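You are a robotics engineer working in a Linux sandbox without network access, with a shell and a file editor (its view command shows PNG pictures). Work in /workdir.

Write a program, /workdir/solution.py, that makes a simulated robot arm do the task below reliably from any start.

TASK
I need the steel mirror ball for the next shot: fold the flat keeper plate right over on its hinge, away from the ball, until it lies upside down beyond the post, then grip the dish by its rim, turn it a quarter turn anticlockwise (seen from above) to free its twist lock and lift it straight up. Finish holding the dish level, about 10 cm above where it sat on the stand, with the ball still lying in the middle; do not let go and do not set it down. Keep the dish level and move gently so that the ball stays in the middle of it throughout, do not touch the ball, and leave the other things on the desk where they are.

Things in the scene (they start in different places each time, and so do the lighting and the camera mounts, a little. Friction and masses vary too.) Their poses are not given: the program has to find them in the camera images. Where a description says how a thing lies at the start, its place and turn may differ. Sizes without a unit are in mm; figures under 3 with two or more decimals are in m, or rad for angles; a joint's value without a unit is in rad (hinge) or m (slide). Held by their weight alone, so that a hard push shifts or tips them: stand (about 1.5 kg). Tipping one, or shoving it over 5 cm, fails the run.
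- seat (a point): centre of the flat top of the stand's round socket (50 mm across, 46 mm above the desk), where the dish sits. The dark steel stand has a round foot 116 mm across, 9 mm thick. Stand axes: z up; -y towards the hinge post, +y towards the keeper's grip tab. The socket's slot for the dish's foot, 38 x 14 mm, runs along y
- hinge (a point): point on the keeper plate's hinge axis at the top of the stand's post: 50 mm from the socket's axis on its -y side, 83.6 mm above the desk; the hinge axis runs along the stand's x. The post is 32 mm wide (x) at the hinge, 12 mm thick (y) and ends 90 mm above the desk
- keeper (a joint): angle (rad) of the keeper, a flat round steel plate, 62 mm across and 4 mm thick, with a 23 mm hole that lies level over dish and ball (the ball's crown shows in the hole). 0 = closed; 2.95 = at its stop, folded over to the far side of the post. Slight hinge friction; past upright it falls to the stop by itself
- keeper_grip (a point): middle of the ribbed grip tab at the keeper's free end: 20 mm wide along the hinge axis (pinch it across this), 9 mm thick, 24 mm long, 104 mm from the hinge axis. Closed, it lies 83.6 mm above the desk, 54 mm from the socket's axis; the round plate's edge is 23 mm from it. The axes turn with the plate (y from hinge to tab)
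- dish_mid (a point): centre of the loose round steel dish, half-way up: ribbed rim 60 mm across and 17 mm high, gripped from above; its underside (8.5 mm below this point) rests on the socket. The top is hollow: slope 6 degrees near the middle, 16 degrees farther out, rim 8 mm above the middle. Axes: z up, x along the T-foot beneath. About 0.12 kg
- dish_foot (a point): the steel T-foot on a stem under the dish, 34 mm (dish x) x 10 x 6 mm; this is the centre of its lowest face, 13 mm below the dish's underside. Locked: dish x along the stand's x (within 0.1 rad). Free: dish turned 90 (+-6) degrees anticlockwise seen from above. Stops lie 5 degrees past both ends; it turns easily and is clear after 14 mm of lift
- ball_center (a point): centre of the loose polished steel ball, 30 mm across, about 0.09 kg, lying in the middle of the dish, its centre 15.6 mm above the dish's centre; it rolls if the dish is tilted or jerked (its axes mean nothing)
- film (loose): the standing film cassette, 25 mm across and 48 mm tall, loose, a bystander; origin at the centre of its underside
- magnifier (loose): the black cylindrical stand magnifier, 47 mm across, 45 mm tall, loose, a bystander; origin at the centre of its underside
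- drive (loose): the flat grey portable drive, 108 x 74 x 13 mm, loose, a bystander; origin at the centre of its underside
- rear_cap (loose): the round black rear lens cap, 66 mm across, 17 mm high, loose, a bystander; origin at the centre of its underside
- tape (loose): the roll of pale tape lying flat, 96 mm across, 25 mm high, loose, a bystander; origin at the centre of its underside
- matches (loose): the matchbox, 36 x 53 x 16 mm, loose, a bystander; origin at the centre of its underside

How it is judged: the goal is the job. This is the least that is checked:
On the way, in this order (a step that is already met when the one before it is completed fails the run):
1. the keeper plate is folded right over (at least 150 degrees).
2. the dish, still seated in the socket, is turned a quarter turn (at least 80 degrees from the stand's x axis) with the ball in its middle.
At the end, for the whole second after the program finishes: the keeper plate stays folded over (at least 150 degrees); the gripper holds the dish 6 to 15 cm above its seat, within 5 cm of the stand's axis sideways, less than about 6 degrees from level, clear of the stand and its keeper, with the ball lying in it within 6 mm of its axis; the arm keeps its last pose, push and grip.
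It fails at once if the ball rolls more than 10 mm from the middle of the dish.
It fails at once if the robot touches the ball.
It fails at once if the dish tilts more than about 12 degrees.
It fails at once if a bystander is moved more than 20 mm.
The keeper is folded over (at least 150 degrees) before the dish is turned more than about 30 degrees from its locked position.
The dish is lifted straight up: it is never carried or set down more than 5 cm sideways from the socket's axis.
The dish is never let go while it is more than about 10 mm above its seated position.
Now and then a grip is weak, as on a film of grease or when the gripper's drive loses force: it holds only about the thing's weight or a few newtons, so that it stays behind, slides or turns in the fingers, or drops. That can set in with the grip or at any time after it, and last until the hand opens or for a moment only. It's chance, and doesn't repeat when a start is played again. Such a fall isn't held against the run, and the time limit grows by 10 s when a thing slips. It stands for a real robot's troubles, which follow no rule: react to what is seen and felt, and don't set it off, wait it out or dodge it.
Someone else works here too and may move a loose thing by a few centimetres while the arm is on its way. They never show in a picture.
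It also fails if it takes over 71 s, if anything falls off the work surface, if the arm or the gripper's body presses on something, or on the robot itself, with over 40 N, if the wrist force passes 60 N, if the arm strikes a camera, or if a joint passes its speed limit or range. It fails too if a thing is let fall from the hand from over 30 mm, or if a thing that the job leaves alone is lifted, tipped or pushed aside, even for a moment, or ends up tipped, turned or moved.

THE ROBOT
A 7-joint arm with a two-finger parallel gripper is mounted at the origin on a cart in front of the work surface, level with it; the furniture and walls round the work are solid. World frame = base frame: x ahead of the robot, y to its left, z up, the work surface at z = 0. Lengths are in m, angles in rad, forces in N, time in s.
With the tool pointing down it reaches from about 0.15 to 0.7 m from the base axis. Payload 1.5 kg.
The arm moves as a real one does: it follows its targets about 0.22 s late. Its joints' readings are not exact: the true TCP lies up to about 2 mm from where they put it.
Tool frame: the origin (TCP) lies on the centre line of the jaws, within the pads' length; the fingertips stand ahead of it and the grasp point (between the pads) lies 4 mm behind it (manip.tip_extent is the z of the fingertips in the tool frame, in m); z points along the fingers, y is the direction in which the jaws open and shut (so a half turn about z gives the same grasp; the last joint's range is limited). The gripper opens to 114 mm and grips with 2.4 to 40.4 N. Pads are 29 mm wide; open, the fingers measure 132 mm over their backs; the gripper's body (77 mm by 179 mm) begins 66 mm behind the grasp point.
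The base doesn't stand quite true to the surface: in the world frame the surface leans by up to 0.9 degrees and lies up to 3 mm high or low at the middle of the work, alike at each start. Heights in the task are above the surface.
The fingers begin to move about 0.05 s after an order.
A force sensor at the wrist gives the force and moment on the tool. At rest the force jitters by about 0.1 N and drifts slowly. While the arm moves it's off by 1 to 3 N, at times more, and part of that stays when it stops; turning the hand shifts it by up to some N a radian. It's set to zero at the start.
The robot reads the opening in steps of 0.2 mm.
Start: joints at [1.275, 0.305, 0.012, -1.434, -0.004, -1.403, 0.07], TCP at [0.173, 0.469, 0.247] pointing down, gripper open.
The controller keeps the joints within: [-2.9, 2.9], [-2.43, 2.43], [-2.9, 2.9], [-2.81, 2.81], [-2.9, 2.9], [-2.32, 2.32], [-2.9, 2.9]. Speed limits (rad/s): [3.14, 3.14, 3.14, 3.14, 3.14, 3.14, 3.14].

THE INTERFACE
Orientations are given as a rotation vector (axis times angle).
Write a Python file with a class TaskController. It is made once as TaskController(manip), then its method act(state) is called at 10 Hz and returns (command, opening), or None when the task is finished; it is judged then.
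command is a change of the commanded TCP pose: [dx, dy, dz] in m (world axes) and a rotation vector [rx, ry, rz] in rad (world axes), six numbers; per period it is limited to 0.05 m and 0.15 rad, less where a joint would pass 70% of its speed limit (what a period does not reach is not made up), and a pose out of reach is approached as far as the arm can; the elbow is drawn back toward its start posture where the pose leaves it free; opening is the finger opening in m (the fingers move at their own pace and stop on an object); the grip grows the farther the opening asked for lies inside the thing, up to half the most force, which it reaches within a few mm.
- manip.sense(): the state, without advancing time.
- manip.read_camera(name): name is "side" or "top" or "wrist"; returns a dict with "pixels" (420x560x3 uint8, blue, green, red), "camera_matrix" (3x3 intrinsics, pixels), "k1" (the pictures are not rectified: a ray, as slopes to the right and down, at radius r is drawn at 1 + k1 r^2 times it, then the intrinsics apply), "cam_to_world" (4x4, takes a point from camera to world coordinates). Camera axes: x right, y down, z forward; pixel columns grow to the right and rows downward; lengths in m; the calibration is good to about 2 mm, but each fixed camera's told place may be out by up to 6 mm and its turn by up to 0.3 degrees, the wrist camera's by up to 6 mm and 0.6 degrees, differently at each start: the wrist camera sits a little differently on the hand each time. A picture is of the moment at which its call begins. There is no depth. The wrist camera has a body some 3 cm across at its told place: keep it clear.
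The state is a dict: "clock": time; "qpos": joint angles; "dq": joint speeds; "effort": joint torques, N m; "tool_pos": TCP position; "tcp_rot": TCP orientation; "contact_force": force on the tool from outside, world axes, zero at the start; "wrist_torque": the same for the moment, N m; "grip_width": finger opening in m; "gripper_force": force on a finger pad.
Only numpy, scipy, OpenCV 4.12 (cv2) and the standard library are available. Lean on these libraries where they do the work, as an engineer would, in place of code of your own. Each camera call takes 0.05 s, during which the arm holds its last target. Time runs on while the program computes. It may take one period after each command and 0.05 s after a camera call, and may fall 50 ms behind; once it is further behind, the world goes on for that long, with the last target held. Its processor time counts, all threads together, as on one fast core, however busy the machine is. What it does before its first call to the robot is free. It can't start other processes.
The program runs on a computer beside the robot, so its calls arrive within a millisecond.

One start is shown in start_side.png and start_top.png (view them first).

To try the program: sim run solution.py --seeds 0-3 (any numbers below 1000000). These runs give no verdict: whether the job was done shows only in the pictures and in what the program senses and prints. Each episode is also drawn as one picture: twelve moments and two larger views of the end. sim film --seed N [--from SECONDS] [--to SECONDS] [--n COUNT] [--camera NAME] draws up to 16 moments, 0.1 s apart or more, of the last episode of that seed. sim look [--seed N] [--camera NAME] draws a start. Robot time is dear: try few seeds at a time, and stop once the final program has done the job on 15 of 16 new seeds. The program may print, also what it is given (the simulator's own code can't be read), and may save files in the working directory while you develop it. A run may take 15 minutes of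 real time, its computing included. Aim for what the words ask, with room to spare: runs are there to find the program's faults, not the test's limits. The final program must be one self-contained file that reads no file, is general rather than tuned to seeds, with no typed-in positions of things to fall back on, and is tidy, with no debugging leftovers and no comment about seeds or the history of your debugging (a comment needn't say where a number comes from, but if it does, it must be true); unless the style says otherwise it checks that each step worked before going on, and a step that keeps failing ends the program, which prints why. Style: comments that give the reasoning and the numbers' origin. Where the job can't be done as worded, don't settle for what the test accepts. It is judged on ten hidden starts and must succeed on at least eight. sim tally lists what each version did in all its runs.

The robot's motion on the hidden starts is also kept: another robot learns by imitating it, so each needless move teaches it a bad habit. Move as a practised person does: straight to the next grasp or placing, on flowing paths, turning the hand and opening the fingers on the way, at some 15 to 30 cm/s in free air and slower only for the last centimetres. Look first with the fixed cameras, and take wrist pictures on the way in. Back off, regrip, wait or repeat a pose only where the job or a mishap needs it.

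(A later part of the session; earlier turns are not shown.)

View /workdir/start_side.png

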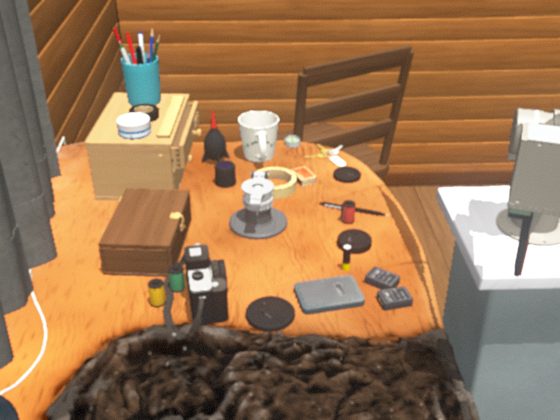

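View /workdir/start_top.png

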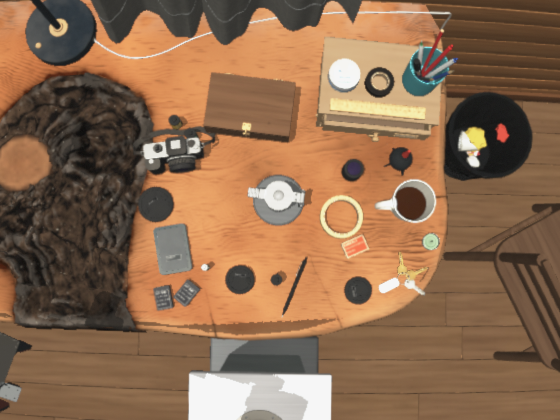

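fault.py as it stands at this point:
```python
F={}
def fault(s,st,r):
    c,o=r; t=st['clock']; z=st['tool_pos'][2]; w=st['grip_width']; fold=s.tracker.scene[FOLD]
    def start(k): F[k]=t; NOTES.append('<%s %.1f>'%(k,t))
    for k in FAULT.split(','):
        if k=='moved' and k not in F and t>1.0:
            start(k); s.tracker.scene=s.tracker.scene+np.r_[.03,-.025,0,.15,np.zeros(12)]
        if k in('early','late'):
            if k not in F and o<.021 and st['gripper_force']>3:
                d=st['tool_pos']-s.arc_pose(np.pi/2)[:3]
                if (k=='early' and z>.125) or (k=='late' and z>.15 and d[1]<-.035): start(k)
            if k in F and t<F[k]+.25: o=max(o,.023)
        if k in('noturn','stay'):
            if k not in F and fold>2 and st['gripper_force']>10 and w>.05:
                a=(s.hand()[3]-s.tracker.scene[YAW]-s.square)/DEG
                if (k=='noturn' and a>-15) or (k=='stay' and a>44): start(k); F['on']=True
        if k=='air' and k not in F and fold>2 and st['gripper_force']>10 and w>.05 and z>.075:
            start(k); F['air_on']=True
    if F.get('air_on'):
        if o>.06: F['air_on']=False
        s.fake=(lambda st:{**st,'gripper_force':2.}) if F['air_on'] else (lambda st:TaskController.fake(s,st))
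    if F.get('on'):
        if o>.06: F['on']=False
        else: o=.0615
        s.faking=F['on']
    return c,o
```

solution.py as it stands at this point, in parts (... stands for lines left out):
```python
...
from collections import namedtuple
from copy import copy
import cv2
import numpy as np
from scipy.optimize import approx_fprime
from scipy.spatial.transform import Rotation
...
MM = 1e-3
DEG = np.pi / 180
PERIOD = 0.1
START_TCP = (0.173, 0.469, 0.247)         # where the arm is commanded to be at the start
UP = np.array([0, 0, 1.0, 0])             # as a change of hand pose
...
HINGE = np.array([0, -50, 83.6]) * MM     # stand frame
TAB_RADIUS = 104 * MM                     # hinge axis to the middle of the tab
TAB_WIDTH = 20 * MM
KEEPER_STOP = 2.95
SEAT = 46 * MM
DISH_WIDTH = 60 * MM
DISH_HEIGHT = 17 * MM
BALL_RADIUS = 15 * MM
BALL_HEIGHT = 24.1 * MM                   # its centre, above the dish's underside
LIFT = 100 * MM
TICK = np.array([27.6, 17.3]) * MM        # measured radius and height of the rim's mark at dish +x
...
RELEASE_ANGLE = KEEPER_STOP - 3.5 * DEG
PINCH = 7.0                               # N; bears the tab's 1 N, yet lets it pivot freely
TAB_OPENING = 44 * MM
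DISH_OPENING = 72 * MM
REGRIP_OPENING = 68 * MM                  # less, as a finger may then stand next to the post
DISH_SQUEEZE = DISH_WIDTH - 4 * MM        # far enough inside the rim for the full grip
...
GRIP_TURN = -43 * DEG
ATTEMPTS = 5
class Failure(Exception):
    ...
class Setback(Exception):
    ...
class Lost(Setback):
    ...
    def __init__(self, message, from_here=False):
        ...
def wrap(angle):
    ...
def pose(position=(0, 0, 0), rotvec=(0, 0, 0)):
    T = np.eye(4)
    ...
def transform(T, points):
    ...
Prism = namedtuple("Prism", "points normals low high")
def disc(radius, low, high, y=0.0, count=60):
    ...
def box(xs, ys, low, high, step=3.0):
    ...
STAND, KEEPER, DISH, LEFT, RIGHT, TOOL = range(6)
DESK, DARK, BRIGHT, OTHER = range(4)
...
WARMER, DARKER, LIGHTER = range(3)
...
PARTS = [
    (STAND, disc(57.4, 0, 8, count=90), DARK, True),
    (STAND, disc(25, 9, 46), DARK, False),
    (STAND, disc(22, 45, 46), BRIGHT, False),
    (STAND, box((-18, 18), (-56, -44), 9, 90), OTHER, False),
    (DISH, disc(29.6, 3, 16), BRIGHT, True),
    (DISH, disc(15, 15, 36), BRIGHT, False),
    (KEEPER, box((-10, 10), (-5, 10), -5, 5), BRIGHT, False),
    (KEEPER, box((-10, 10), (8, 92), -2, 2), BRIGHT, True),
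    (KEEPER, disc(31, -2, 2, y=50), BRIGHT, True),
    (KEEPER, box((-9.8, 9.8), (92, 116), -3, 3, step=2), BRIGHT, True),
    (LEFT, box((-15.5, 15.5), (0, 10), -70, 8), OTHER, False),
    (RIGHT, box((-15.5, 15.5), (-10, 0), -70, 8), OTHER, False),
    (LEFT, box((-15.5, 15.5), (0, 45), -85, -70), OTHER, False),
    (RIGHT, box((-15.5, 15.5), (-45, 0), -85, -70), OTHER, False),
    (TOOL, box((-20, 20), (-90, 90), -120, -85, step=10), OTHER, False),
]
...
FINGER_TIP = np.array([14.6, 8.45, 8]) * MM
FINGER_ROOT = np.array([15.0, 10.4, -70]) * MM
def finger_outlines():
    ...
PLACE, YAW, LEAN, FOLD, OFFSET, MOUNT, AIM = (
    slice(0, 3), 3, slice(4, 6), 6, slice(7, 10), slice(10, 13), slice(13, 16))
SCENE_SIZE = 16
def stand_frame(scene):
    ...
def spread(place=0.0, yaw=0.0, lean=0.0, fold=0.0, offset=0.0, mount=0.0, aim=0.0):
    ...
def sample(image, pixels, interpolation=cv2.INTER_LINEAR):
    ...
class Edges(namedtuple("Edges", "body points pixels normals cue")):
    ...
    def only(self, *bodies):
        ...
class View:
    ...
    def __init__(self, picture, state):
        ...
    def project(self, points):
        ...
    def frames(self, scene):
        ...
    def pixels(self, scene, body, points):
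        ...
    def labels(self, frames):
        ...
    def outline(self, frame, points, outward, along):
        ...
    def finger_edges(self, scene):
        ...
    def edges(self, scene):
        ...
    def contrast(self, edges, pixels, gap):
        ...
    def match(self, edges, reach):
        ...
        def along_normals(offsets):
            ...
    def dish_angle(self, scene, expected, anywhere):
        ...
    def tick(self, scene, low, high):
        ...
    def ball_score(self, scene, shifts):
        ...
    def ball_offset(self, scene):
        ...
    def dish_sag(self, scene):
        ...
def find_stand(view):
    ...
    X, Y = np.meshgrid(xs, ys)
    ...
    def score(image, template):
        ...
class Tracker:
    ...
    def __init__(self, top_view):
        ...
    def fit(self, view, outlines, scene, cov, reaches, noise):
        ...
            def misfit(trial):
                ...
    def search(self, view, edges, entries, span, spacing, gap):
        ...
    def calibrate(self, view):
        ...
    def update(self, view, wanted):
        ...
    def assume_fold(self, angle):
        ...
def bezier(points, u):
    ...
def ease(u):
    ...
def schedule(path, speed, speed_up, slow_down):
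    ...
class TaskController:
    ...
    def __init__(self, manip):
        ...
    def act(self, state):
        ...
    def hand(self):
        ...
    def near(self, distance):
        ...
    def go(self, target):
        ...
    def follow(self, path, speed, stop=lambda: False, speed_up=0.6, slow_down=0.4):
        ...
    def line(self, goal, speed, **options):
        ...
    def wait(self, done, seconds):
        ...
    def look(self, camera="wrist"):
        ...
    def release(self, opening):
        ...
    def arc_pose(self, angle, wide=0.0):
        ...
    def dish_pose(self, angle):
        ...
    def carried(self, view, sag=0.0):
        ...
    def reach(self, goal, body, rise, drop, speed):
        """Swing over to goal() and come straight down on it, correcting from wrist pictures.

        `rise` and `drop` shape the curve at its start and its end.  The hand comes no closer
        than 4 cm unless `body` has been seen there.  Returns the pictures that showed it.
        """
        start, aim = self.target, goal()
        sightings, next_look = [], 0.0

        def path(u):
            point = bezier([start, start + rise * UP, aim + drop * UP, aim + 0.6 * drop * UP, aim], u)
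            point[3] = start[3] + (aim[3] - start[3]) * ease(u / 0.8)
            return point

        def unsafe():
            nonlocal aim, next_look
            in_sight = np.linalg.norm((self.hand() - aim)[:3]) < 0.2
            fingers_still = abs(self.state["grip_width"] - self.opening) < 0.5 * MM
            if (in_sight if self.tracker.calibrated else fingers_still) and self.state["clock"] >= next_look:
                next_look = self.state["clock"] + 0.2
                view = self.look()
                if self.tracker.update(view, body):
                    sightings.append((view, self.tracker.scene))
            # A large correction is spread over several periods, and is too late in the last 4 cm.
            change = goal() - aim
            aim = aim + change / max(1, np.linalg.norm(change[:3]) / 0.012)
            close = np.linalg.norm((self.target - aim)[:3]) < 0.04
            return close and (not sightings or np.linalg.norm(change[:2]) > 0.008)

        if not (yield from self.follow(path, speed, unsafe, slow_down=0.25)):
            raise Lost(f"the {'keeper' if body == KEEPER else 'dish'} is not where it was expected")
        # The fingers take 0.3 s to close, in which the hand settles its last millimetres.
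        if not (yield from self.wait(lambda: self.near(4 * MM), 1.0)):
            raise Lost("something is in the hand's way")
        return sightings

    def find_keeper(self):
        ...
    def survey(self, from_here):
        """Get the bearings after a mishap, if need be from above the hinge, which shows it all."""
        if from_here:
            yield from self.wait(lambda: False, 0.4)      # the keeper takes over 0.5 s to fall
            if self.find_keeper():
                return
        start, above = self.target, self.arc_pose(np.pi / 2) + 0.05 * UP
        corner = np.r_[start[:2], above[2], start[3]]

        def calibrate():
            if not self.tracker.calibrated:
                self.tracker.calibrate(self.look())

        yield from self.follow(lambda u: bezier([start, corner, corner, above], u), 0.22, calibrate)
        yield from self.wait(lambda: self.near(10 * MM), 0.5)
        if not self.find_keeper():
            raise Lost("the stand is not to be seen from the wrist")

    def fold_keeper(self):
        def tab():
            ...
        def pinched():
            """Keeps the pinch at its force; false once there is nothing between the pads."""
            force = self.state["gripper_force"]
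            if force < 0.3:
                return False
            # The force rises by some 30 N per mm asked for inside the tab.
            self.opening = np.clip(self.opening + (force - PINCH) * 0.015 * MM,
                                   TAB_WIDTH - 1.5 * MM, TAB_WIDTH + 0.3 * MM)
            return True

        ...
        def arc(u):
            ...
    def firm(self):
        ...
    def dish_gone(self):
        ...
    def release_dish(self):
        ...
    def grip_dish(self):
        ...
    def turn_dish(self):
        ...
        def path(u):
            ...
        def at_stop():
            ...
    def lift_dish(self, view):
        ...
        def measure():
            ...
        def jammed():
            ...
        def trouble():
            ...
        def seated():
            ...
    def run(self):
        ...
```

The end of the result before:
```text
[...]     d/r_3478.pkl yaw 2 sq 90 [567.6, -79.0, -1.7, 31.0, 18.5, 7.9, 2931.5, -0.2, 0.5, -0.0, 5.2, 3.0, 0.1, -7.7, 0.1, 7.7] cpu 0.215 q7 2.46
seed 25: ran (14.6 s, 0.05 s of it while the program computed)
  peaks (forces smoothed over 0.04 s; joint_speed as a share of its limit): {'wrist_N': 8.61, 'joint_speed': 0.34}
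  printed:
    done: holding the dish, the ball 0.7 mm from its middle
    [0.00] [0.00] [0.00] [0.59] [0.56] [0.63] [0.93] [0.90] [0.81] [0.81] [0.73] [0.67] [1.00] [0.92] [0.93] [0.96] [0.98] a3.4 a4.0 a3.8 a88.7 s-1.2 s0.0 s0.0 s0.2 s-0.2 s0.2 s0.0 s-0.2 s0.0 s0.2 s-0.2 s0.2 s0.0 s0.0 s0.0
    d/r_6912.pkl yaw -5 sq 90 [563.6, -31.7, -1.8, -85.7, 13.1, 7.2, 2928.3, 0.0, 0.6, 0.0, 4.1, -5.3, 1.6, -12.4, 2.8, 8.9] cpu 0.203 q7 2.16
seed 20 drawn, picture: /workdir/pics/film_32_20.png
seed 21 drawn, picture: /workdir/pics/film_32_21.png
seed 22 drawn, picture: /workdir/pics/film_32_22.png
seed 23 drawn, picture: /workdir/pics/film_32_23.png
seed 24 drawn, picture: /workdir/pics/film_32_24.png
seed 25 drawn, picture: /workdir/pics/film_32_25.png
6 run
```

```bash
cd /workdir; python3 - <<'E'
s=open('solution.py').read()
def rep(a,b,n=1):
    global s
    assert s.count(a)==n,(a,s.count(a))
    s=s.replace(a,b)
rep("some 30 N per mm","some 20 N per mm")
rep("# the keeper takes over 0.5 s to fall","# let the keeper finish falling")
rep("sightings, next_look = [], 0.0","sightings, next_look, seen_at = [], 0.0, -np.inf")
rep("nonlocal aim, next_look","nonlocal aim, next_look, seen_at")
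rep("self.tracker.scene))\n            # A large","self.tracker.scene))\n                    seen_at = self.state[\"clock\"]\n            # A large")
rep("(not sightings or np","(self.state[\"clock\"] - seen_at > 0.8 or np")
rep("unless `body` has been seen there.  Returns","unless `body` has just been seen there.  Returns")
open('solution.py','w').write(s)
E
sed -i "s/k not in F and t>1.0:/k not in F and z<.175:/; s/np.r_\[.03,-.025,0,.15,/np.r_[.03,-.025,0,.25,/" fault.py; python3 mk.py moved; sim run dev.py --seeds 20,22 || sim run dev.py --seeds 21-22; cat solution.py; awk 'length>118' solution.py
```

```text
seed 20: ran (19.77 s, 0.12 s of it while the program computed)
  peaks (forces smoothed over 0.04 s; joint_speed as a share of its limit): {'wrist_N': 6.28, 'joint_speed': 0.34}
  printed:
    3.8 s: the keeper is not where it was expected
    15.6 s: the grip on the dish gave way
    done: holding the dish, the ball 0.0 mm from its middle
    [0.00] [0.00] [0.00] [0.78] [0.98] [1.00] <moved 3.5> [0.99] [0.96] [0.00] [0.95] [0.98] [0.98] [0.99] [0.99] [1.00] [0.99] [0.00] [0.00] [0.00] [0.00] [1.00] [1.00] [0.98] [0.98] [0.98] a-0.8 a-0.8 a-0.8 a89.0 s-2.0 s0.0 s0.8 s3.3 s0.8 [0.84] [0.82] a88.9 a89.1 a88.9 s-0.5 s0.2 s-0.2 s0.0 s0.2 s0.5 s-0.8 s0.2 s0.0 s0.0 s0.0 s0.2 s-0.5 s0.2 s-0.2
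    d/r_1550.pkl yaw 11 sq -90 [557.4, -72.9, -0.8, 194.7, 6.8, 5.6, 2951.1, 0.6, -0.6, 0.1, -0.1, -0.7, 2.9, 3.2, 2.5, 4.9] cpu 0.369 q7 2.02
seed 22: ran (17.4 s, 0.1 s of it while the program computed)
  peaks (forces smoothed over 0.04 s; joint_speed as a share of its limit): {'wrist_N': 7.83, 'joint_speed': 0.34}
  printed:
    2.6 s: the keeper is not where it was expected
    done: holding the dish, the ball 1.6 mm from its middle
    [0.00] [0.00] [0.00] [0.70] [0.68] <moved 2.4> [0.00] [1.00] [0.00] [1.00] [1.00] [1.00] [0.95] [0.95] [0.89] [0.00] [0.71] [0.83] [0.98] [1.00] [0.92] [0.76] [0.80] [0.85] a0.4 a0.5 a0.5 a88.9 s-1.2 s0.0 s0.0 s0.2 s-0.2 s0.2 s-0.2 s0.0 s0.0 s-0.2 s0.2 s0.2 s-0.5 s0.5 s0.0
    d/r_7578.pkl yaw -16 sq 90 [594.9, 51.5, -0.9, -273.7, 8.8, 4.5, 2942.4, 0.0, 0.2, 0.0, 1.1, -3.5, -1.7, -6.9, -6.2, 12.0] cpu 0.518 q7 1.88
seed 20 drawn, picture: /workdir/pics/film_34_20.png
seed 22 drawn, picture: /workdir/pics/film_34_22.png
2 run
"""Fold the keeper over, twist the dish free and lift it with the ball in it.

Seeing: the top camera finds the stand.  On the way in, the known outlines of
stand, keeper, dish and fingers are fitted to the edges in wrist pictures; the
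fingers in the same pictures take out the error of the wrist camera's mount.

Moving: the hand points down throughout, so a hand pose is (x, y, z, yaw).  The
tab is pinched lightly along the hinge axis and pivots between the pads while
the hand carries it round the hinge.
"""
from collections import namedtuple
from copy import copy

import cv2
import numpy as np
from scipy.optimize import approx_fprime
from scipy.spatial.transform import Rotation

cv2.setNumThreads(1)

MM = 1e-3
DEG = np.pi / 180
PERIOD = 0.1
START_TCP = (0.173, 0.469, 0.247)         # where the arm is commanded to be at the start
UP = np.array([0, 0, 1.0, 0])             # as a change of hand pose

# Sizes are those of the task sheet unless marked as measured.
HINGE = np.array([0, -50, 83.6]) * MM     # stand frame
TAB_RADIUS = 104 * MM                     # hinge axis to the middle of the tab
TAB_WIDTH = 20 * MM
KEEPER_STOP = 2.95
SEAT = 46 * MM
DISH_WIDTH = 60 * MM
DISH_HEIGHT = 17 * MM
BALL_RADIUS = 15 * MM
BALL_HEIGHT = 24.1 * MM                   # its centre, above the dish's underside
LIFT = 100 * MM
TICK = np.array([27.6, 17.3]) * MM        # measured radius and height of the rim's mark at dish +x

# The keeper is let go 3.5 degrees (6 mm) short of its stop.  Pressed into the stop it would
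# lever the stand over, as the tab is then 94 mm beyond the foot.
RELEASE_ANGLE = KEEPER_STOP - 3.5 * DEG
PINCH = 7.0                               # N; bears the tab's 1 N, yet lets it pivot freely
TAB_OPENING = 44 * MM
DISH_OPENING = 72 * MM
REGRIP_OPENING = 68 * MM                  # less, as a finger may then stand next to the post
DISH_SQUEEZE = DISH_WIDTH - 4 * MM        # far enough inside the rim for the full grip
# The jaws grip 43 degrees before the stand's x and end 47 past it, so that neither finger has
# to pass the post.  The start gets the wider berth, as the fingers are open there.
GRIP_TURN = -43 * DEG
ATTEMPTS = 5


class Failure(Exception):
    """The job cannot go on; the message says why."""


class Setback(Exception):
    """A step did not work; the hand holds nothing and the step can be tried again."""


class Lost(Setback):
    """A setback after which the stand and its keeper have to be found again."""

    def __init__(self, message, from_here=False):
        super().__init__(message)
        self.from_here = from_here          # whether a look from where the hand is may do


# ------------------------------------------------------------------ geometry

def wrap(angle):
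    return (angle + np.pi) % (2 * np.pi) - np.pi


def pose(position=(0, 0, 0), rotvec=(0, 0, 0)):
    T = np.eye(4)
    T[:3, :3] = cv2.Rodrigues(np.asarray(rotvec, float))[0]
    T[:3, 3] = position
    return T


def transform(T, points):
    return points @ T[:3, :3].T + T[:3, 3]


Prism = namedtuple("Prism", "points normals low high")


def disc(radius, low, high, y=0.0, count=60):
    """Upright cylinder (sizes in mm) as outline points with outward normals."""
    angle = np.linspace(0, 2 * np.pi, count, endpoint=False)
    normals = np.c_[np.cos(angle), np.sin(angle), np.zeros(count)]
    return Prism((normals * radius + [0, y, 0]) * MM, normals, low * MM, high * MM)


def box(xs, ys, low, high, step=3.0):
    """Upright box (sizes in mm) as outline points with outward normals."""
    corners = np.array([[xs[0], ys[0], 0], [xs[1], ys[0], 0], [xs[1], ys[1], 0], [xs[0], ys[1], 0]], float)
    points, normals = [], []
    for a, b in zip(corners, np.roll(corners, -1, axis=0)):
        length = np.linalg.norm(b - a)
        side = np.linspace(a, b, int(length / step) + 2)
        points.append(side)
        normals.append(np.tile(np.cross(b - a, [0, 0, 1]) / length, (len(side), 1)))
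    return Prism(np.vstack(points) * MM, np.vstack(normals), low * MM, high * MM)


# Rigid bodies, and what a pixel can show.
STAND, KEEPER, DISH, LEFT, RIGHT, TOOL = range(6)
DESK, DARK, BRIGHT, OTHER = range(4)
# How the picture changes on crossing an outline outwards.
WARMER, DARKER, LIGHTER = range(3)

# (body, shape, look, outline is fitted), in the order in which they cover each other from
# above.  Foot, dish and tab are bevelled, so their outlines were adjusted to fit pictures.
PARTS = [
    (STAND, disc(57.4, 0, 8, count=90), DARK, True),
    (STAND, disc(25, 9, 46), DARK, False),
    (STAND, disc(22, 45, 46), BRIGHT, False),
    (STAND, box((-18, 18), (-56, -44), 9, 90), OTHER, False),
    (DISH, disc(29.6, 3, 16), BRIGHT, True),
    (DISH, disc(15, 15, 36), BRIGHT, False),
    (KEEPER, box((-10, 10), (-5, 10), -5, 5), BRIGHT, False),
    (KEEPER, box((-10, 10), (8, 92), -2, 2), BRIGHT, True),
    (KEEPER, disc(31, -2, 2, y=50), BRIGHT, True),
    (KEEPER, box((-9.8, 9.8), (92, 116), -3, 3, step=2), BRIGHT, True),
    (LEFT, box((-15.5, 15.5), (0, 10), -70, 8), OTHER, False),
    (RIGHT, box((-15.5, 15.5), (-10, 0), -70, 8), OTHER, False),
    (LEFT, box((-15.5, 15.5), (0, 45), -85, -70), OTHER, False),
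    (RIGHT, box((-15.5, 15.5), (-45, 0), -85, -70), OTHER, False),
    (TOOL, box((-20, 20), (-90, 90), -120, -85, step=10), OTHER, False),
]

# Ends of the back edge of the left finger on the camera's side, from its pad's face in the
# tool frame; measured by fitting wrist pictures taken at several hand turns and openings.
FINGER_TIP = np.array([14.6, 8.45, 8]) * MM
FINGER_ROOT = np.array([15.0, 10.4, -70]) * MM


def finger_outlines():
    """(body, points, outward, along) for the back edge and the tip of each finger."""
    for body, side in ((LEFT, 1), (RIGHT, -1)):
        tip, root = FINGER_TIP * [1, side, 1], FINGER_ROOT * [1, side, 1]
        across = np.array([0.0, side, 0])
        back = tip + np.linspace(0.05, 0.85, 20)[:, None] * (root - tip)
        end = tip - np.linspace(1.2, 4.2, 8)[:, None] * MM * across
        yield body, back, across, (root - tip) / np.linalg.norm(root - tip)
        yield body, end, np.array([0, 0, 1.0]), across


# The scene vector: the stand's place, yaw and lean, the keeper's angle, the dish's offset from
# its seat (stand axes), and the errors in the wrist camera's place and aim (camera axes).
PLACE, YAW, LEAN, FOLD, OFFSET, MOUNT, AIM = (
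    slice(0, 3), 3, slice(4, 6), 6, slice(7, 10), slice(10, 13), slice(13, 16))
SCENE_SIZE = 16


def stand_frame(scene):
    return pose(scene[PLACE], (*scene[LEAN], 0)) @ pose(rotvec=(0, 0, scene[YAW]))


def spread(place=0.0, yaw=0.0, lean=0.0, fold=0.0, offset=0.0, mount=0.0, aim=0.0):
    """Covariance of the scene vector from standard deviations."""
    sigma = np.zeros(SCENE_SIZE)
    for index, value in zip((PLACE, YAW, LEAN, FOLD, OFFSET, MOUNT, AIM),
                            (place, yaw, lean, fold, offset, mount, aim)):
        sigma[index] = value
    return np.diag(sigma ** 2)


# -------------------------------------------------------------------- vision

def sample(image, pixels, interpolation=cv2.INTER_LINEAR):
    return cv2.remap(image, pixels.astype(np.float32), None, interpolation, borderMode=cv2.BORDER_REPLICATE)


class Edges(namedtuple("Edges", "body points pixels normals cue")):
    """Outline points, each in its body's frame, with where and how they should show."""

    def only(self, *bodies):
        return Edges(*(column[np.isin(self.body, bodies)] for column in self))


class View:
    """One picture, with the pose of the hand at that moment."""

    def __init__(self, picture, state):
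        self.picture, self.state = picture, state
        self.tool = pose(state["tool_pos"], state["tcp_rot"])
        self.opening = state["grip_width"]
        # Warmth is high on wood and near zero on steel and fingers, in light and shadow alike.
        blue, green, red = cv2.split(picture["pixels"].astype(np.float32))
        total = blue + green + red + 15
        self.light, self.warmth = np.log(total), (red - blue) / total

    def project(self, points):
        """Pixels of points given in camera axes."""
        slopes = points[..., :2] / np.maximum(points[..., 2:], 0.02)
        r2 = np.minimum((slopes ** 2).sum(-1, keepdims=True), 1.5)    # no folding back into view
        K = self.picture["camera_matrix"]
        return slopes * (1 + self.picture["k1"] * r2) * np.diag(K)[:2] + K[:2, 2]

    def frames(self, scene):
        """Transform from each body's frame to the wrist camera's."""
        camera = self.picture["cam_to_world"] @ pose(scene[MOUNT], scene[AIM])
        stand = stand_frame(scene)
        return np.linalg.inv(camera) @ np.array([
            stand,
            stand @ pose(HINGE, (scene[FOLD], 0, 0)),
            stand @ pose(scene[OFFSET] + [0, 0, SEAT]),
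            self.tool @ pose((0, self.opening / 2, 0)),
            self.tool @ pose((0, -self.opening / 2, 0)),
            self.tool])

    def pixels(self, scene, body, points):
        T = self.frames(scene)[body]
        return self.project((T[..., :3, :3] @ points[..., None])[..., 0] + T[..., :3, 3])

    def labels(self, frames):
        """The picture as the model predicts it, each pixel labelled with what it shows."""
        labels = np.full(self.light.shape, DESK, np.uint8)
        for body, shape, look, _ in PARTS:
            corners = np.vstack([shape.points + [0, 0, z] for z in (shape.low, shape.high)])
            pixels = np.rint(self.project(transform(frames[body], corners))).astype(np.int32)
            cv2.fillConvexPoly(labels, cv2.convexHull(pixels), look)
        labels[[0, -1]] = labels[:, [0, -1]] = OTHER
        return labels

    def outline(self, frame, points, outward, along):
        """Pixels of a body's outline points and the outline's outward normals in the picture."""
        pixels, beside, ahead = (self.project(transform(frame, points + MM * step)) for step in (0, outward, along))
        normals = (ahead - pixels)[:, ::-1] * [1, -1]
        normals /= np.linalg.norm(normals, axis=1, keepdims=True) + 1e-9
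        return pixels, normals * np.sign(((beside - pixels) * normals).sum(1, keepdims=True))

    def finger_edges(self, scene):
        frames = self.frames(scene)
        found = [(np.full(len(points), body), points, *self.outline(frames[body], points, outward, along),
                  np.full(len(points), LIGHTER)) for body, points, outward, along in finger_outlines()]
        return Edges(*map(np.concatenate, zip(*found)))

    def edges(self, scene):
        """The outline points that ought to show as edges, against the desk or the dark foot."""
        frames = self.frames(scene)
        labels = self.labels(frames)
        found = []
        for body, shape, look, fitted in PARTS:
            if not fitted:
                continue
            # Where a side wall faces the camera, its far end is the outline.
            eye = np.linalg.inv(frames[body])[:3, 3]
            wall_shows = ((eye - shape.points) * shape.normals).sum(1) > 0
            z = np.where(wall_shows == (eye[2] > shape.high), shape.low, shape.high)
            points = shape.points + z[:, None] * UP[:3]
            pixels, normals = self.outline(frames[body], points, shape.normals, np.cross(UP[:3], shape.normals))
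            inside, near, far = sample(labels, pixels + np.array([-2, 3, 6])[:, None, None] * normals,
                                       cv2.INTER_NEAREST)
            shows = (inside == look) & (near < look) & (near == far)
            cue = np.where(far == DESK, WARMER, DARKER)
            found.append([column[shows] for column in (np.full(len(points), body), points, pixels, normals, cue)])
        return Edges(*map(np.concatenate, zip(*found)))

    def contrast(self, edges, pixels, gap):
        """Edge strength at pixels[edge, trial]; 1 is well above the noise and the wood's grain."""
        step = gap * edges.normals[:, None]
        warmer, lighter = (sample(image, pixels + step) - sample(image, pixels - step)
                           for image in (self.warmth, self.light))
        return np.choose(edges.cue[:, None], [warmer / 0.08, -lighter / 0.15, lighter / 0.35])

    def match(self, edges, reach):
        """Pixel of the edge found within `reach` pixels of each point, and whether there is one."""
        def along_normals(offsets):
            return edges.pixels[:, None] + offsets[..., None] * edges.normals[:, None]

        offsets = np.arange(-reach, reach + 0.1, 0.5)
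        strength = cv2.GaussianBlur(self.contrast(edges, along_normals(offsets), 1), (5, 1), 1)
        middle = strength[:, 1:-1]
        peak = (middle >= strength[:, :-2]) & (middle > strength[:, 2:]) & (middle > 1)
        merit = peak * np.minimum(middle, 2) * np.exp(-(offsets[1:-1] / reach) ** 2)
        # The ratios above pull an edge to its dark side, so place it by the blend of raw colours.
        window = offsets[merit.argmax(1) + 1, None] + np.linspace(-2.25, 2.25, 10)
        colour = sample(self.picture["pixels"], along_normals(window)).astype(float)
        colour -= colour[:, :1]
        blend = (colour * colour[:, -1:]).sum(2) / ((colour[:, -1:] ** 2).sum(2) + 1)
        shift = window[:, -1] - 0.5 * (np.clip(blend, 0, 1).sum(1) - 0.5)
        return edges.pixels + shift[:, None] * edges.normals, peak.any(1)
< truncated lines 306-570 >
...il done(), for `seconds` at most.  Returns whether it came true."""
        end = self.state["clock"] + seconds - 0.01
        while not done():
            if self.state["clock"] > end:
                return False
            yield from self.go(self.target)
        return True

    def look(self, camera="wrist"):
        view = View(self.manip.read_camera(camera), self.state)
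        self.state = self.manip.sense()
        return view

    def release(self, opening):
        self.opening = opening
        yield from self.wait(lambda: self.state["grip_width"] > opening - 3 * MM, 0.6)

    # ---- hand poses

    def arc_pose(self, angle, wide=0.0):
        """Hand pose with the grasp point, 4 mm above the TCP, on the tab at keeper angle `angle`.

        The arc hangs on the closed plate's centre, which the pictures fix best; the stand's
        lean, which they fix poorly, is too slight to matter here.
        """
        scene = self.tracker.scene
        centre = transform(stand_frame(scene), HINGE * [0, 0, 1])
        tab = HINGE * [0, 1, 0] + (TAB_RADIUS + wide) * np.array([0, np.cos(angle), np.sin(angle)])
        return np.r_[transform(pose(centre, (0, 0, scene[YAW])), tab), scene[YAW] + self.square] - 4 * MM * UP

    def dish_pose(self, angle):
        """Hand pose for the seated dish turned by `angle`; the pads span the rim's full height."""
        scene = self.tracker.scene
        underside = transform(stand_frame(scene), scene[OFFSET] + [0, 0, SEAT])
        return np.r_[underside, scene[YAW] + self.square + GRIP_TURN + angle]

    def carried(self, view, sag=0.0):
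        """The scene with the dish in the hand, `sag` lower than it was gripped."""
        scene = self.tracker.scene.copy()
        underside = view.tool[:3, 3] - sag * UP[:3]
        scene[OFFSET] = transform(np.linalg.inv(stand_frame(scene)), underside) - [0, 0, SEAT]
        return scene

    # ---- the steps

    def reach(self, goal, body, rise, drop, speed):
        """Swing over to goal() and come straight down on it, correcting from wrist pictures.

        `rise` and `drop` shape the curve at its start and its end.  The hand comes no closer
        than 4 cm unless `body` has just been seen there.  Returns the pictures that showed it.
        """
        start, aim = self.target, goal()
        sightings, next_look, seen_at = [], 0.0, -np.inf

        def path(u):
            point = bezier([start, start + rise * UP, aim + drop * UP, aim + 0.6 * drop * UP, aim], u)
            point[3] = start[3] + (aim[3] - start[3]) * ease(u / 0.8)
            return point

        def unsafe():
            nonlocal aim, next_look, seen_at
            in_sight = np.linalg.norm((self.hand() - aim)[:3]) < 0.2
            fingers_still = abs(self.state["grip_width"] - self.opening) < 0.5 * MM
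            if (in_sight if self.tracker.calibrated else fingers_still) and self.state["clock"] >= next_look:
                next_look = self.state["clock"] + 0.2
                view = self.look()
                if self.tracker.update(view, body):
                    sightings.append((view, self.tracker.scene))
                    seen_at = self.state["clock"]
            # A large correction is spread over several periods, and is too late in the last 4 cm.
            change = goal() - aim
            aim = aim + change / max(1, np.linalg.norm(change[:3]) / 0.012)
            close = np.linalg.norm((self.target - aim)[:3]) < 0.04
            return close and (self.state["clock"] - seen_at > 0.8 or np.linalg.norm(change[:2]) > 0.008)

        if not (yield from self.follow(path, speed, unsafe, slow_down=0.25)):
            raise Lost(f"the {'keeper' if body == KEEPER else 'dish'} is not where it was expected")
        # The fingers take 0.3 s to close, in which the hand settles its last millimetres.
        if not (yield from self.wait(lambda: self.near(4 * MM), 1.0)):
            raise Lost("something is in the hand's way")
        return sightings

    def find_keeper(self):
        """See how the keeper lies: at either end, or held about upright by its hinge's friction."""
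        view = self.look()
        for angles in ((0, KEEPER_STOP), (80 * DEG, 100 * DEG)):
            trials = [copy(self.tracker) for _ in angles]
            for trial, angle in zip(trials, angles):
                trial.assume_fold(angle)
            shares = [trial.update(view, KEEPER) for trial in trials]
            if max(shares) > 0:
                self.tracker = trials[np.argmax(shares)]
                return True
        return False

    def survey(self, from_here):
        """Get the bearings after a mishap, if need be from above the hinge, which shows it all."""
        if from_here:
            yield from self.wait(lambda: False, 0.4)      # let the keeper finish falling
            if self.find_keeper():
                return
        start, above = self.target, self.arc_pose(np.pi / 2) + 0.05 * UP
        corner = np.r_[start[:2], above[2], start[3]]

        def calibrate():
            if not self.tracker.calibrated:
                self.tracker.calibrate(self.look())

        yield from self.follow(lambda u: bezier([start, corner, corner, above], u), 0.22, calibrate)
        yield from self.wait(lambda: self.near(10 * MM), 0.5)
        if not self.find_keeper():
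            raise Lost("the stand is not to be seen from the wrist")

    def fold_keeper(self):
        def tab():
            return self.arc_pose(self.tracker.scene[FOLD])

        def pinched():
            """Keeps the pinch at its force; false once there is nothing between the pads."""
            force = self.state["gripper_force"]
            if force < 0.3:
                return False
            # The force rises by some 20 N per mm asked for inside the tab.
            self.opening = np.clip(self.opening + (force - PINCH) * 0.015 * MM,
                                   TAB_WIDTH - 1.5 * MM, TAB_WIDTH + 0.3 * MM)
            return True

        self.opening = TAB_OPENING
        away = np.linalg.norm((self.target - tab())[:2])
        yield from self.reach(tab, KEEPER, rise=0.0 if away > 0.25 else min(away, 0.07),
                              drop=min(2 * away, 0.14), speed=0.28)
        self.opening = TAB_WIDTH - 0.5 * MM
        if not (yield from self.wait(lambda: self.state["gripper_force"] > PINCH / 2, 0.8)):
            yield from self.release(TAB_OPENING)
            raise Setback("the fingers got no hold of the tab")

        first = self.tracker.scene[FOLD]

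        def arc(u):
            # The lagging arm cuts the curve by some 2.5 mm at full speed, so aim that much wider.
            return self.arc_pose(first + u * (RELEASE_ANGLE - first), 2.5 * MM * np.sin(np.pi * u))

        if (yield from self.follow(arc, 0.18, lambda: not pinched(), speed_up=0.4)):
            yield from self.wait(lambda: not pinched() or self.near(3 * MM), 0.5)
        # The tab still between the pads out here proves the fold.  If it is gone, the fingers must
        # open at once, or they would come down on the fallen keeper.
        if not pinched():
            yield from self.release(TAB_OPENING)
            raise Lost("the tab slipped out of the fingers", from_here=True)
        self.opening = DISH_OPENING
        yield from self.wait(lambda: self.state["grip_width"] > TAB_WIDTH + 1 * MM, 0.5)
        self.tracker.assume_fold(KEEPER_STOP)

    def firm(self):
        """Whether the drive gives at least half of the 20 N with which it should grip the dish."""
        return self.state["gripper_force"] > 10

    def dish_gone(self):
        return self.state["grip_width"] < DISH_SQUEEZE + 1 * MM

    def release_dish(self):
        yield from self.release(REGRIP_OPENING)
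        self.tracker.cov = self.tracker.cov + spread(offset=(2 * MM, 2 * MM, 0))      # its play in the slot

    def grip_dish(self):
        """Come down round the dish and close on its rim, noting from the tick how it is turned."""
        away = np.linalg.norm((self.target - self.dish_pose(0))[:2])
        self.opening = DISH_OPENING if away > 0.02 else REGRIP_OPENING
        angle = np.clip(self.turned, 0, 90 * DEG)
        sightings = yield from self.reach(lambda: self.dish_pose(angle), DISH, rise=min(away, 0.07),
                                          drop=min(2 * away, 0.14), speed=0.22)
        readings = [view.dish_angle(scene, self.turned, anywhere=angle > 0) for view, scene in sightings[-3:]]
        readings = [reading for reading in readings if reading is not None]
        if readings:
            self.turned = np.median(readings)
        if angle - self.turned > 12 * DEG:    # turning on from here would take a finger to the post
            raise Setback("the dish is turned less than expected")
        self.opening = DISH_SQUEEZE
        if not (yield from self.wait(self.firm, 0.7)) or abs(self.state["grip_width"] - DISH_WIDTH) > 2.5 * MM:
            yield from self.release_dish()
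            raise Setback("the fingers got no firm hold of the rim")

    def turn_dish(self):
        """Turn the dish to the middle of its free range.  Returns a picture of it there."""
        start, torque = self.target, self.state["wrist_torque"][2]
        end = self.hand()[3] + 90 * DEG - self.turned
        # Having come down, the arm would lean on the socket with some 12 N, and letting that go
        # at the lift jolts the ball.  It takes a target about 4 mm higher to unload it.
        relief = 2.5 * MM

        def path(u):
            return np.r_[start[:2], start[2] + relief, start[3] + u * (end - start[3])]

        def at_stop():
            nonlocal relief
            relief = np.clip(relief + (self.state["contact_force"][2] - 1) * 0.06 * MM, -1 * MM, 6 * MM)
            # It turns easily; 0.25 N m means a stop, and not much more would spin the stand.
            return abs(self.state["wrist_torque"][2] - torque) > 0.25

        if not (yield from self.follow(path, 0.3, at_stop)):
            yield from self.go(np.r_[self.target[:3], self.hand()[3]])
        yield from self.wait(lambda: abs(self.hand()[3] - self.target[3]) < 2 * DEG, 0.6)
        to_come = self.target[3] - self.hand()[3]
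        view = self.look()
        self.turned = 90 * DEG + self.target[3] - end
        reading = view.dish_angle(self.carried(view), self.turned, anywhere=True)
        if reading is not None:
            self.turned = reading + to_come
        if abs(self.turned - 90 * DEG) > 4 * DEG:             # it is free within 6 degrees
            yield from self.release_dish()
            raise Setback(f"the dish stands at {self.turned / DEG:.0f} degrees instead of 90")
        if not self.firm():
            yield from self.release_dish()
            raise Setback("the grip on the dish has gone weak")
        return view

    def lift_dish(self, view):
        """Lift straight up, watching in every period that the dish comes along.

        Returns the ball's distance from the middle of the dish at the end, None if it is not there.
        """
        seat = np.r_[self.target[:2], self.hand()[2], self.target[3]]
        zero = view.dish_sag(self.carried(view)) or 0.0
        slip = accepted = height = 0.0      # of the dish: down the pads, and above its seat

        def measure():
            nonlocal view, slip, height
            view = self.look()
            slip += view.dish_sag(self.carried(view, zero + slip)) or 0.0
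            height = view.tool[2, 3] - seat[2] - slip

        def jammed():
            return self.state["contact_force"][2] < -9        # dish and ball weigh 2 N, the stand 15

        def trouble():
            measure()
            return slip - accepted > 4 * MM or jammed() or not self.firm()

        def seated():
            measure()
            return height < 2 * MM or self.state["contact_force"][2] > 6 or self.dish_gone()

        while True:
            # A slow start, while the foot is in the slot.
            if (yield from self.line(seat + (LIFT + slip) * UP, 0.15, stop=trouble, speed_up=0.15, slow_down=0.3)):
                if not (yield from self.wait(trouble, 0.4)):
                    return view.ball_offset(self.carried(view, zero + slip))
            if jammed() or height < 6 * MM or self.dish_gone():
                break
            # It gave way in the air.  If it has caught again with enough of the rim in the pads,
            # carrying on is safer than threading its foot back into the slot.
            before = slip
            yield from self.go(self.target)
            measure()
            if slip - before > 1 * MM or slip > 12 * MM or not self.firm():
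                break
            accepted = slip

        why = "the dish is still locked" if jammed() else "the grip on the dish gave way"
        if height >= 6 * MM and not self.dish_gone():
            if (yield from self.line(seat + slip * UP, 0.15, stop=seated)):
                yield from self.wait(seated, 0.6)
            if height > 8 * MM and not self.dish_gone():
                yield from self.go(np.r_[seat[:2], self.hand()[2] + 2 * MM, seat[3]])
                raise Failure("the dish slips and will not go back in its socket, so it is kept in the hand")
        self.opening = REGRIP_OPENING
        yield from self.go(np.r_[seat[:2], self.hand()[2], seat[3]])
        yield from self.release_dish()
        raise Setback(why)

    def run(self):
        self.target = np.zeros(4)
        self.target = np.r_[START_TCP, self.hand()[3]]
        self.tracker = Tracker(self.look("top"))
        self.turned = 0.0                   # the dish's angle from the stand's x

        # The jaws lie along the hinge with the hand turned either way by a right angle.  The last
        # joint stands at about (bearing of the hand - its yaw): take the way that needs least
        # turning now, unless the end of the twist would come within 0.25 rad of the joint's limit.
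        x, y, yaw = self.tracker.scene[[0, 1, YAW]]
        last_joint = wrap(np.arctan2(y, x) - yaw) - (90 + 90) * DEG - GRIP_TURN
        self.square = 90 * DEG if last_joint > -2.65 else -90 * DEG

        last = None
        for _ in range(ATTEMPTS):
            try:
                if isinstance(last, Lost):
                    yield from self.survey(last.from_here)
                if self.tracker.scene[FOLD] < 155 * DEG:
                    yield from self.fold_keeper()
                yield from self.grip_dish()
                view = yield from self.turn_dish()
                ball = yield from self.lift_dish(view)
            except Setback as setback:
                print(f"{self.state['clock']:.1f} s: {setback}")
                last = setback
                continue
            if ball is None:
                raise Failure("the dish is lifted, but the ball is not seen in its middle")
            print(f"done: holding the dish, the ball {ball / MM:.1f} mm from its middle")
            return
        raise Failure(f"{last}, in the last of {ATTEMPTS} attempts")
```

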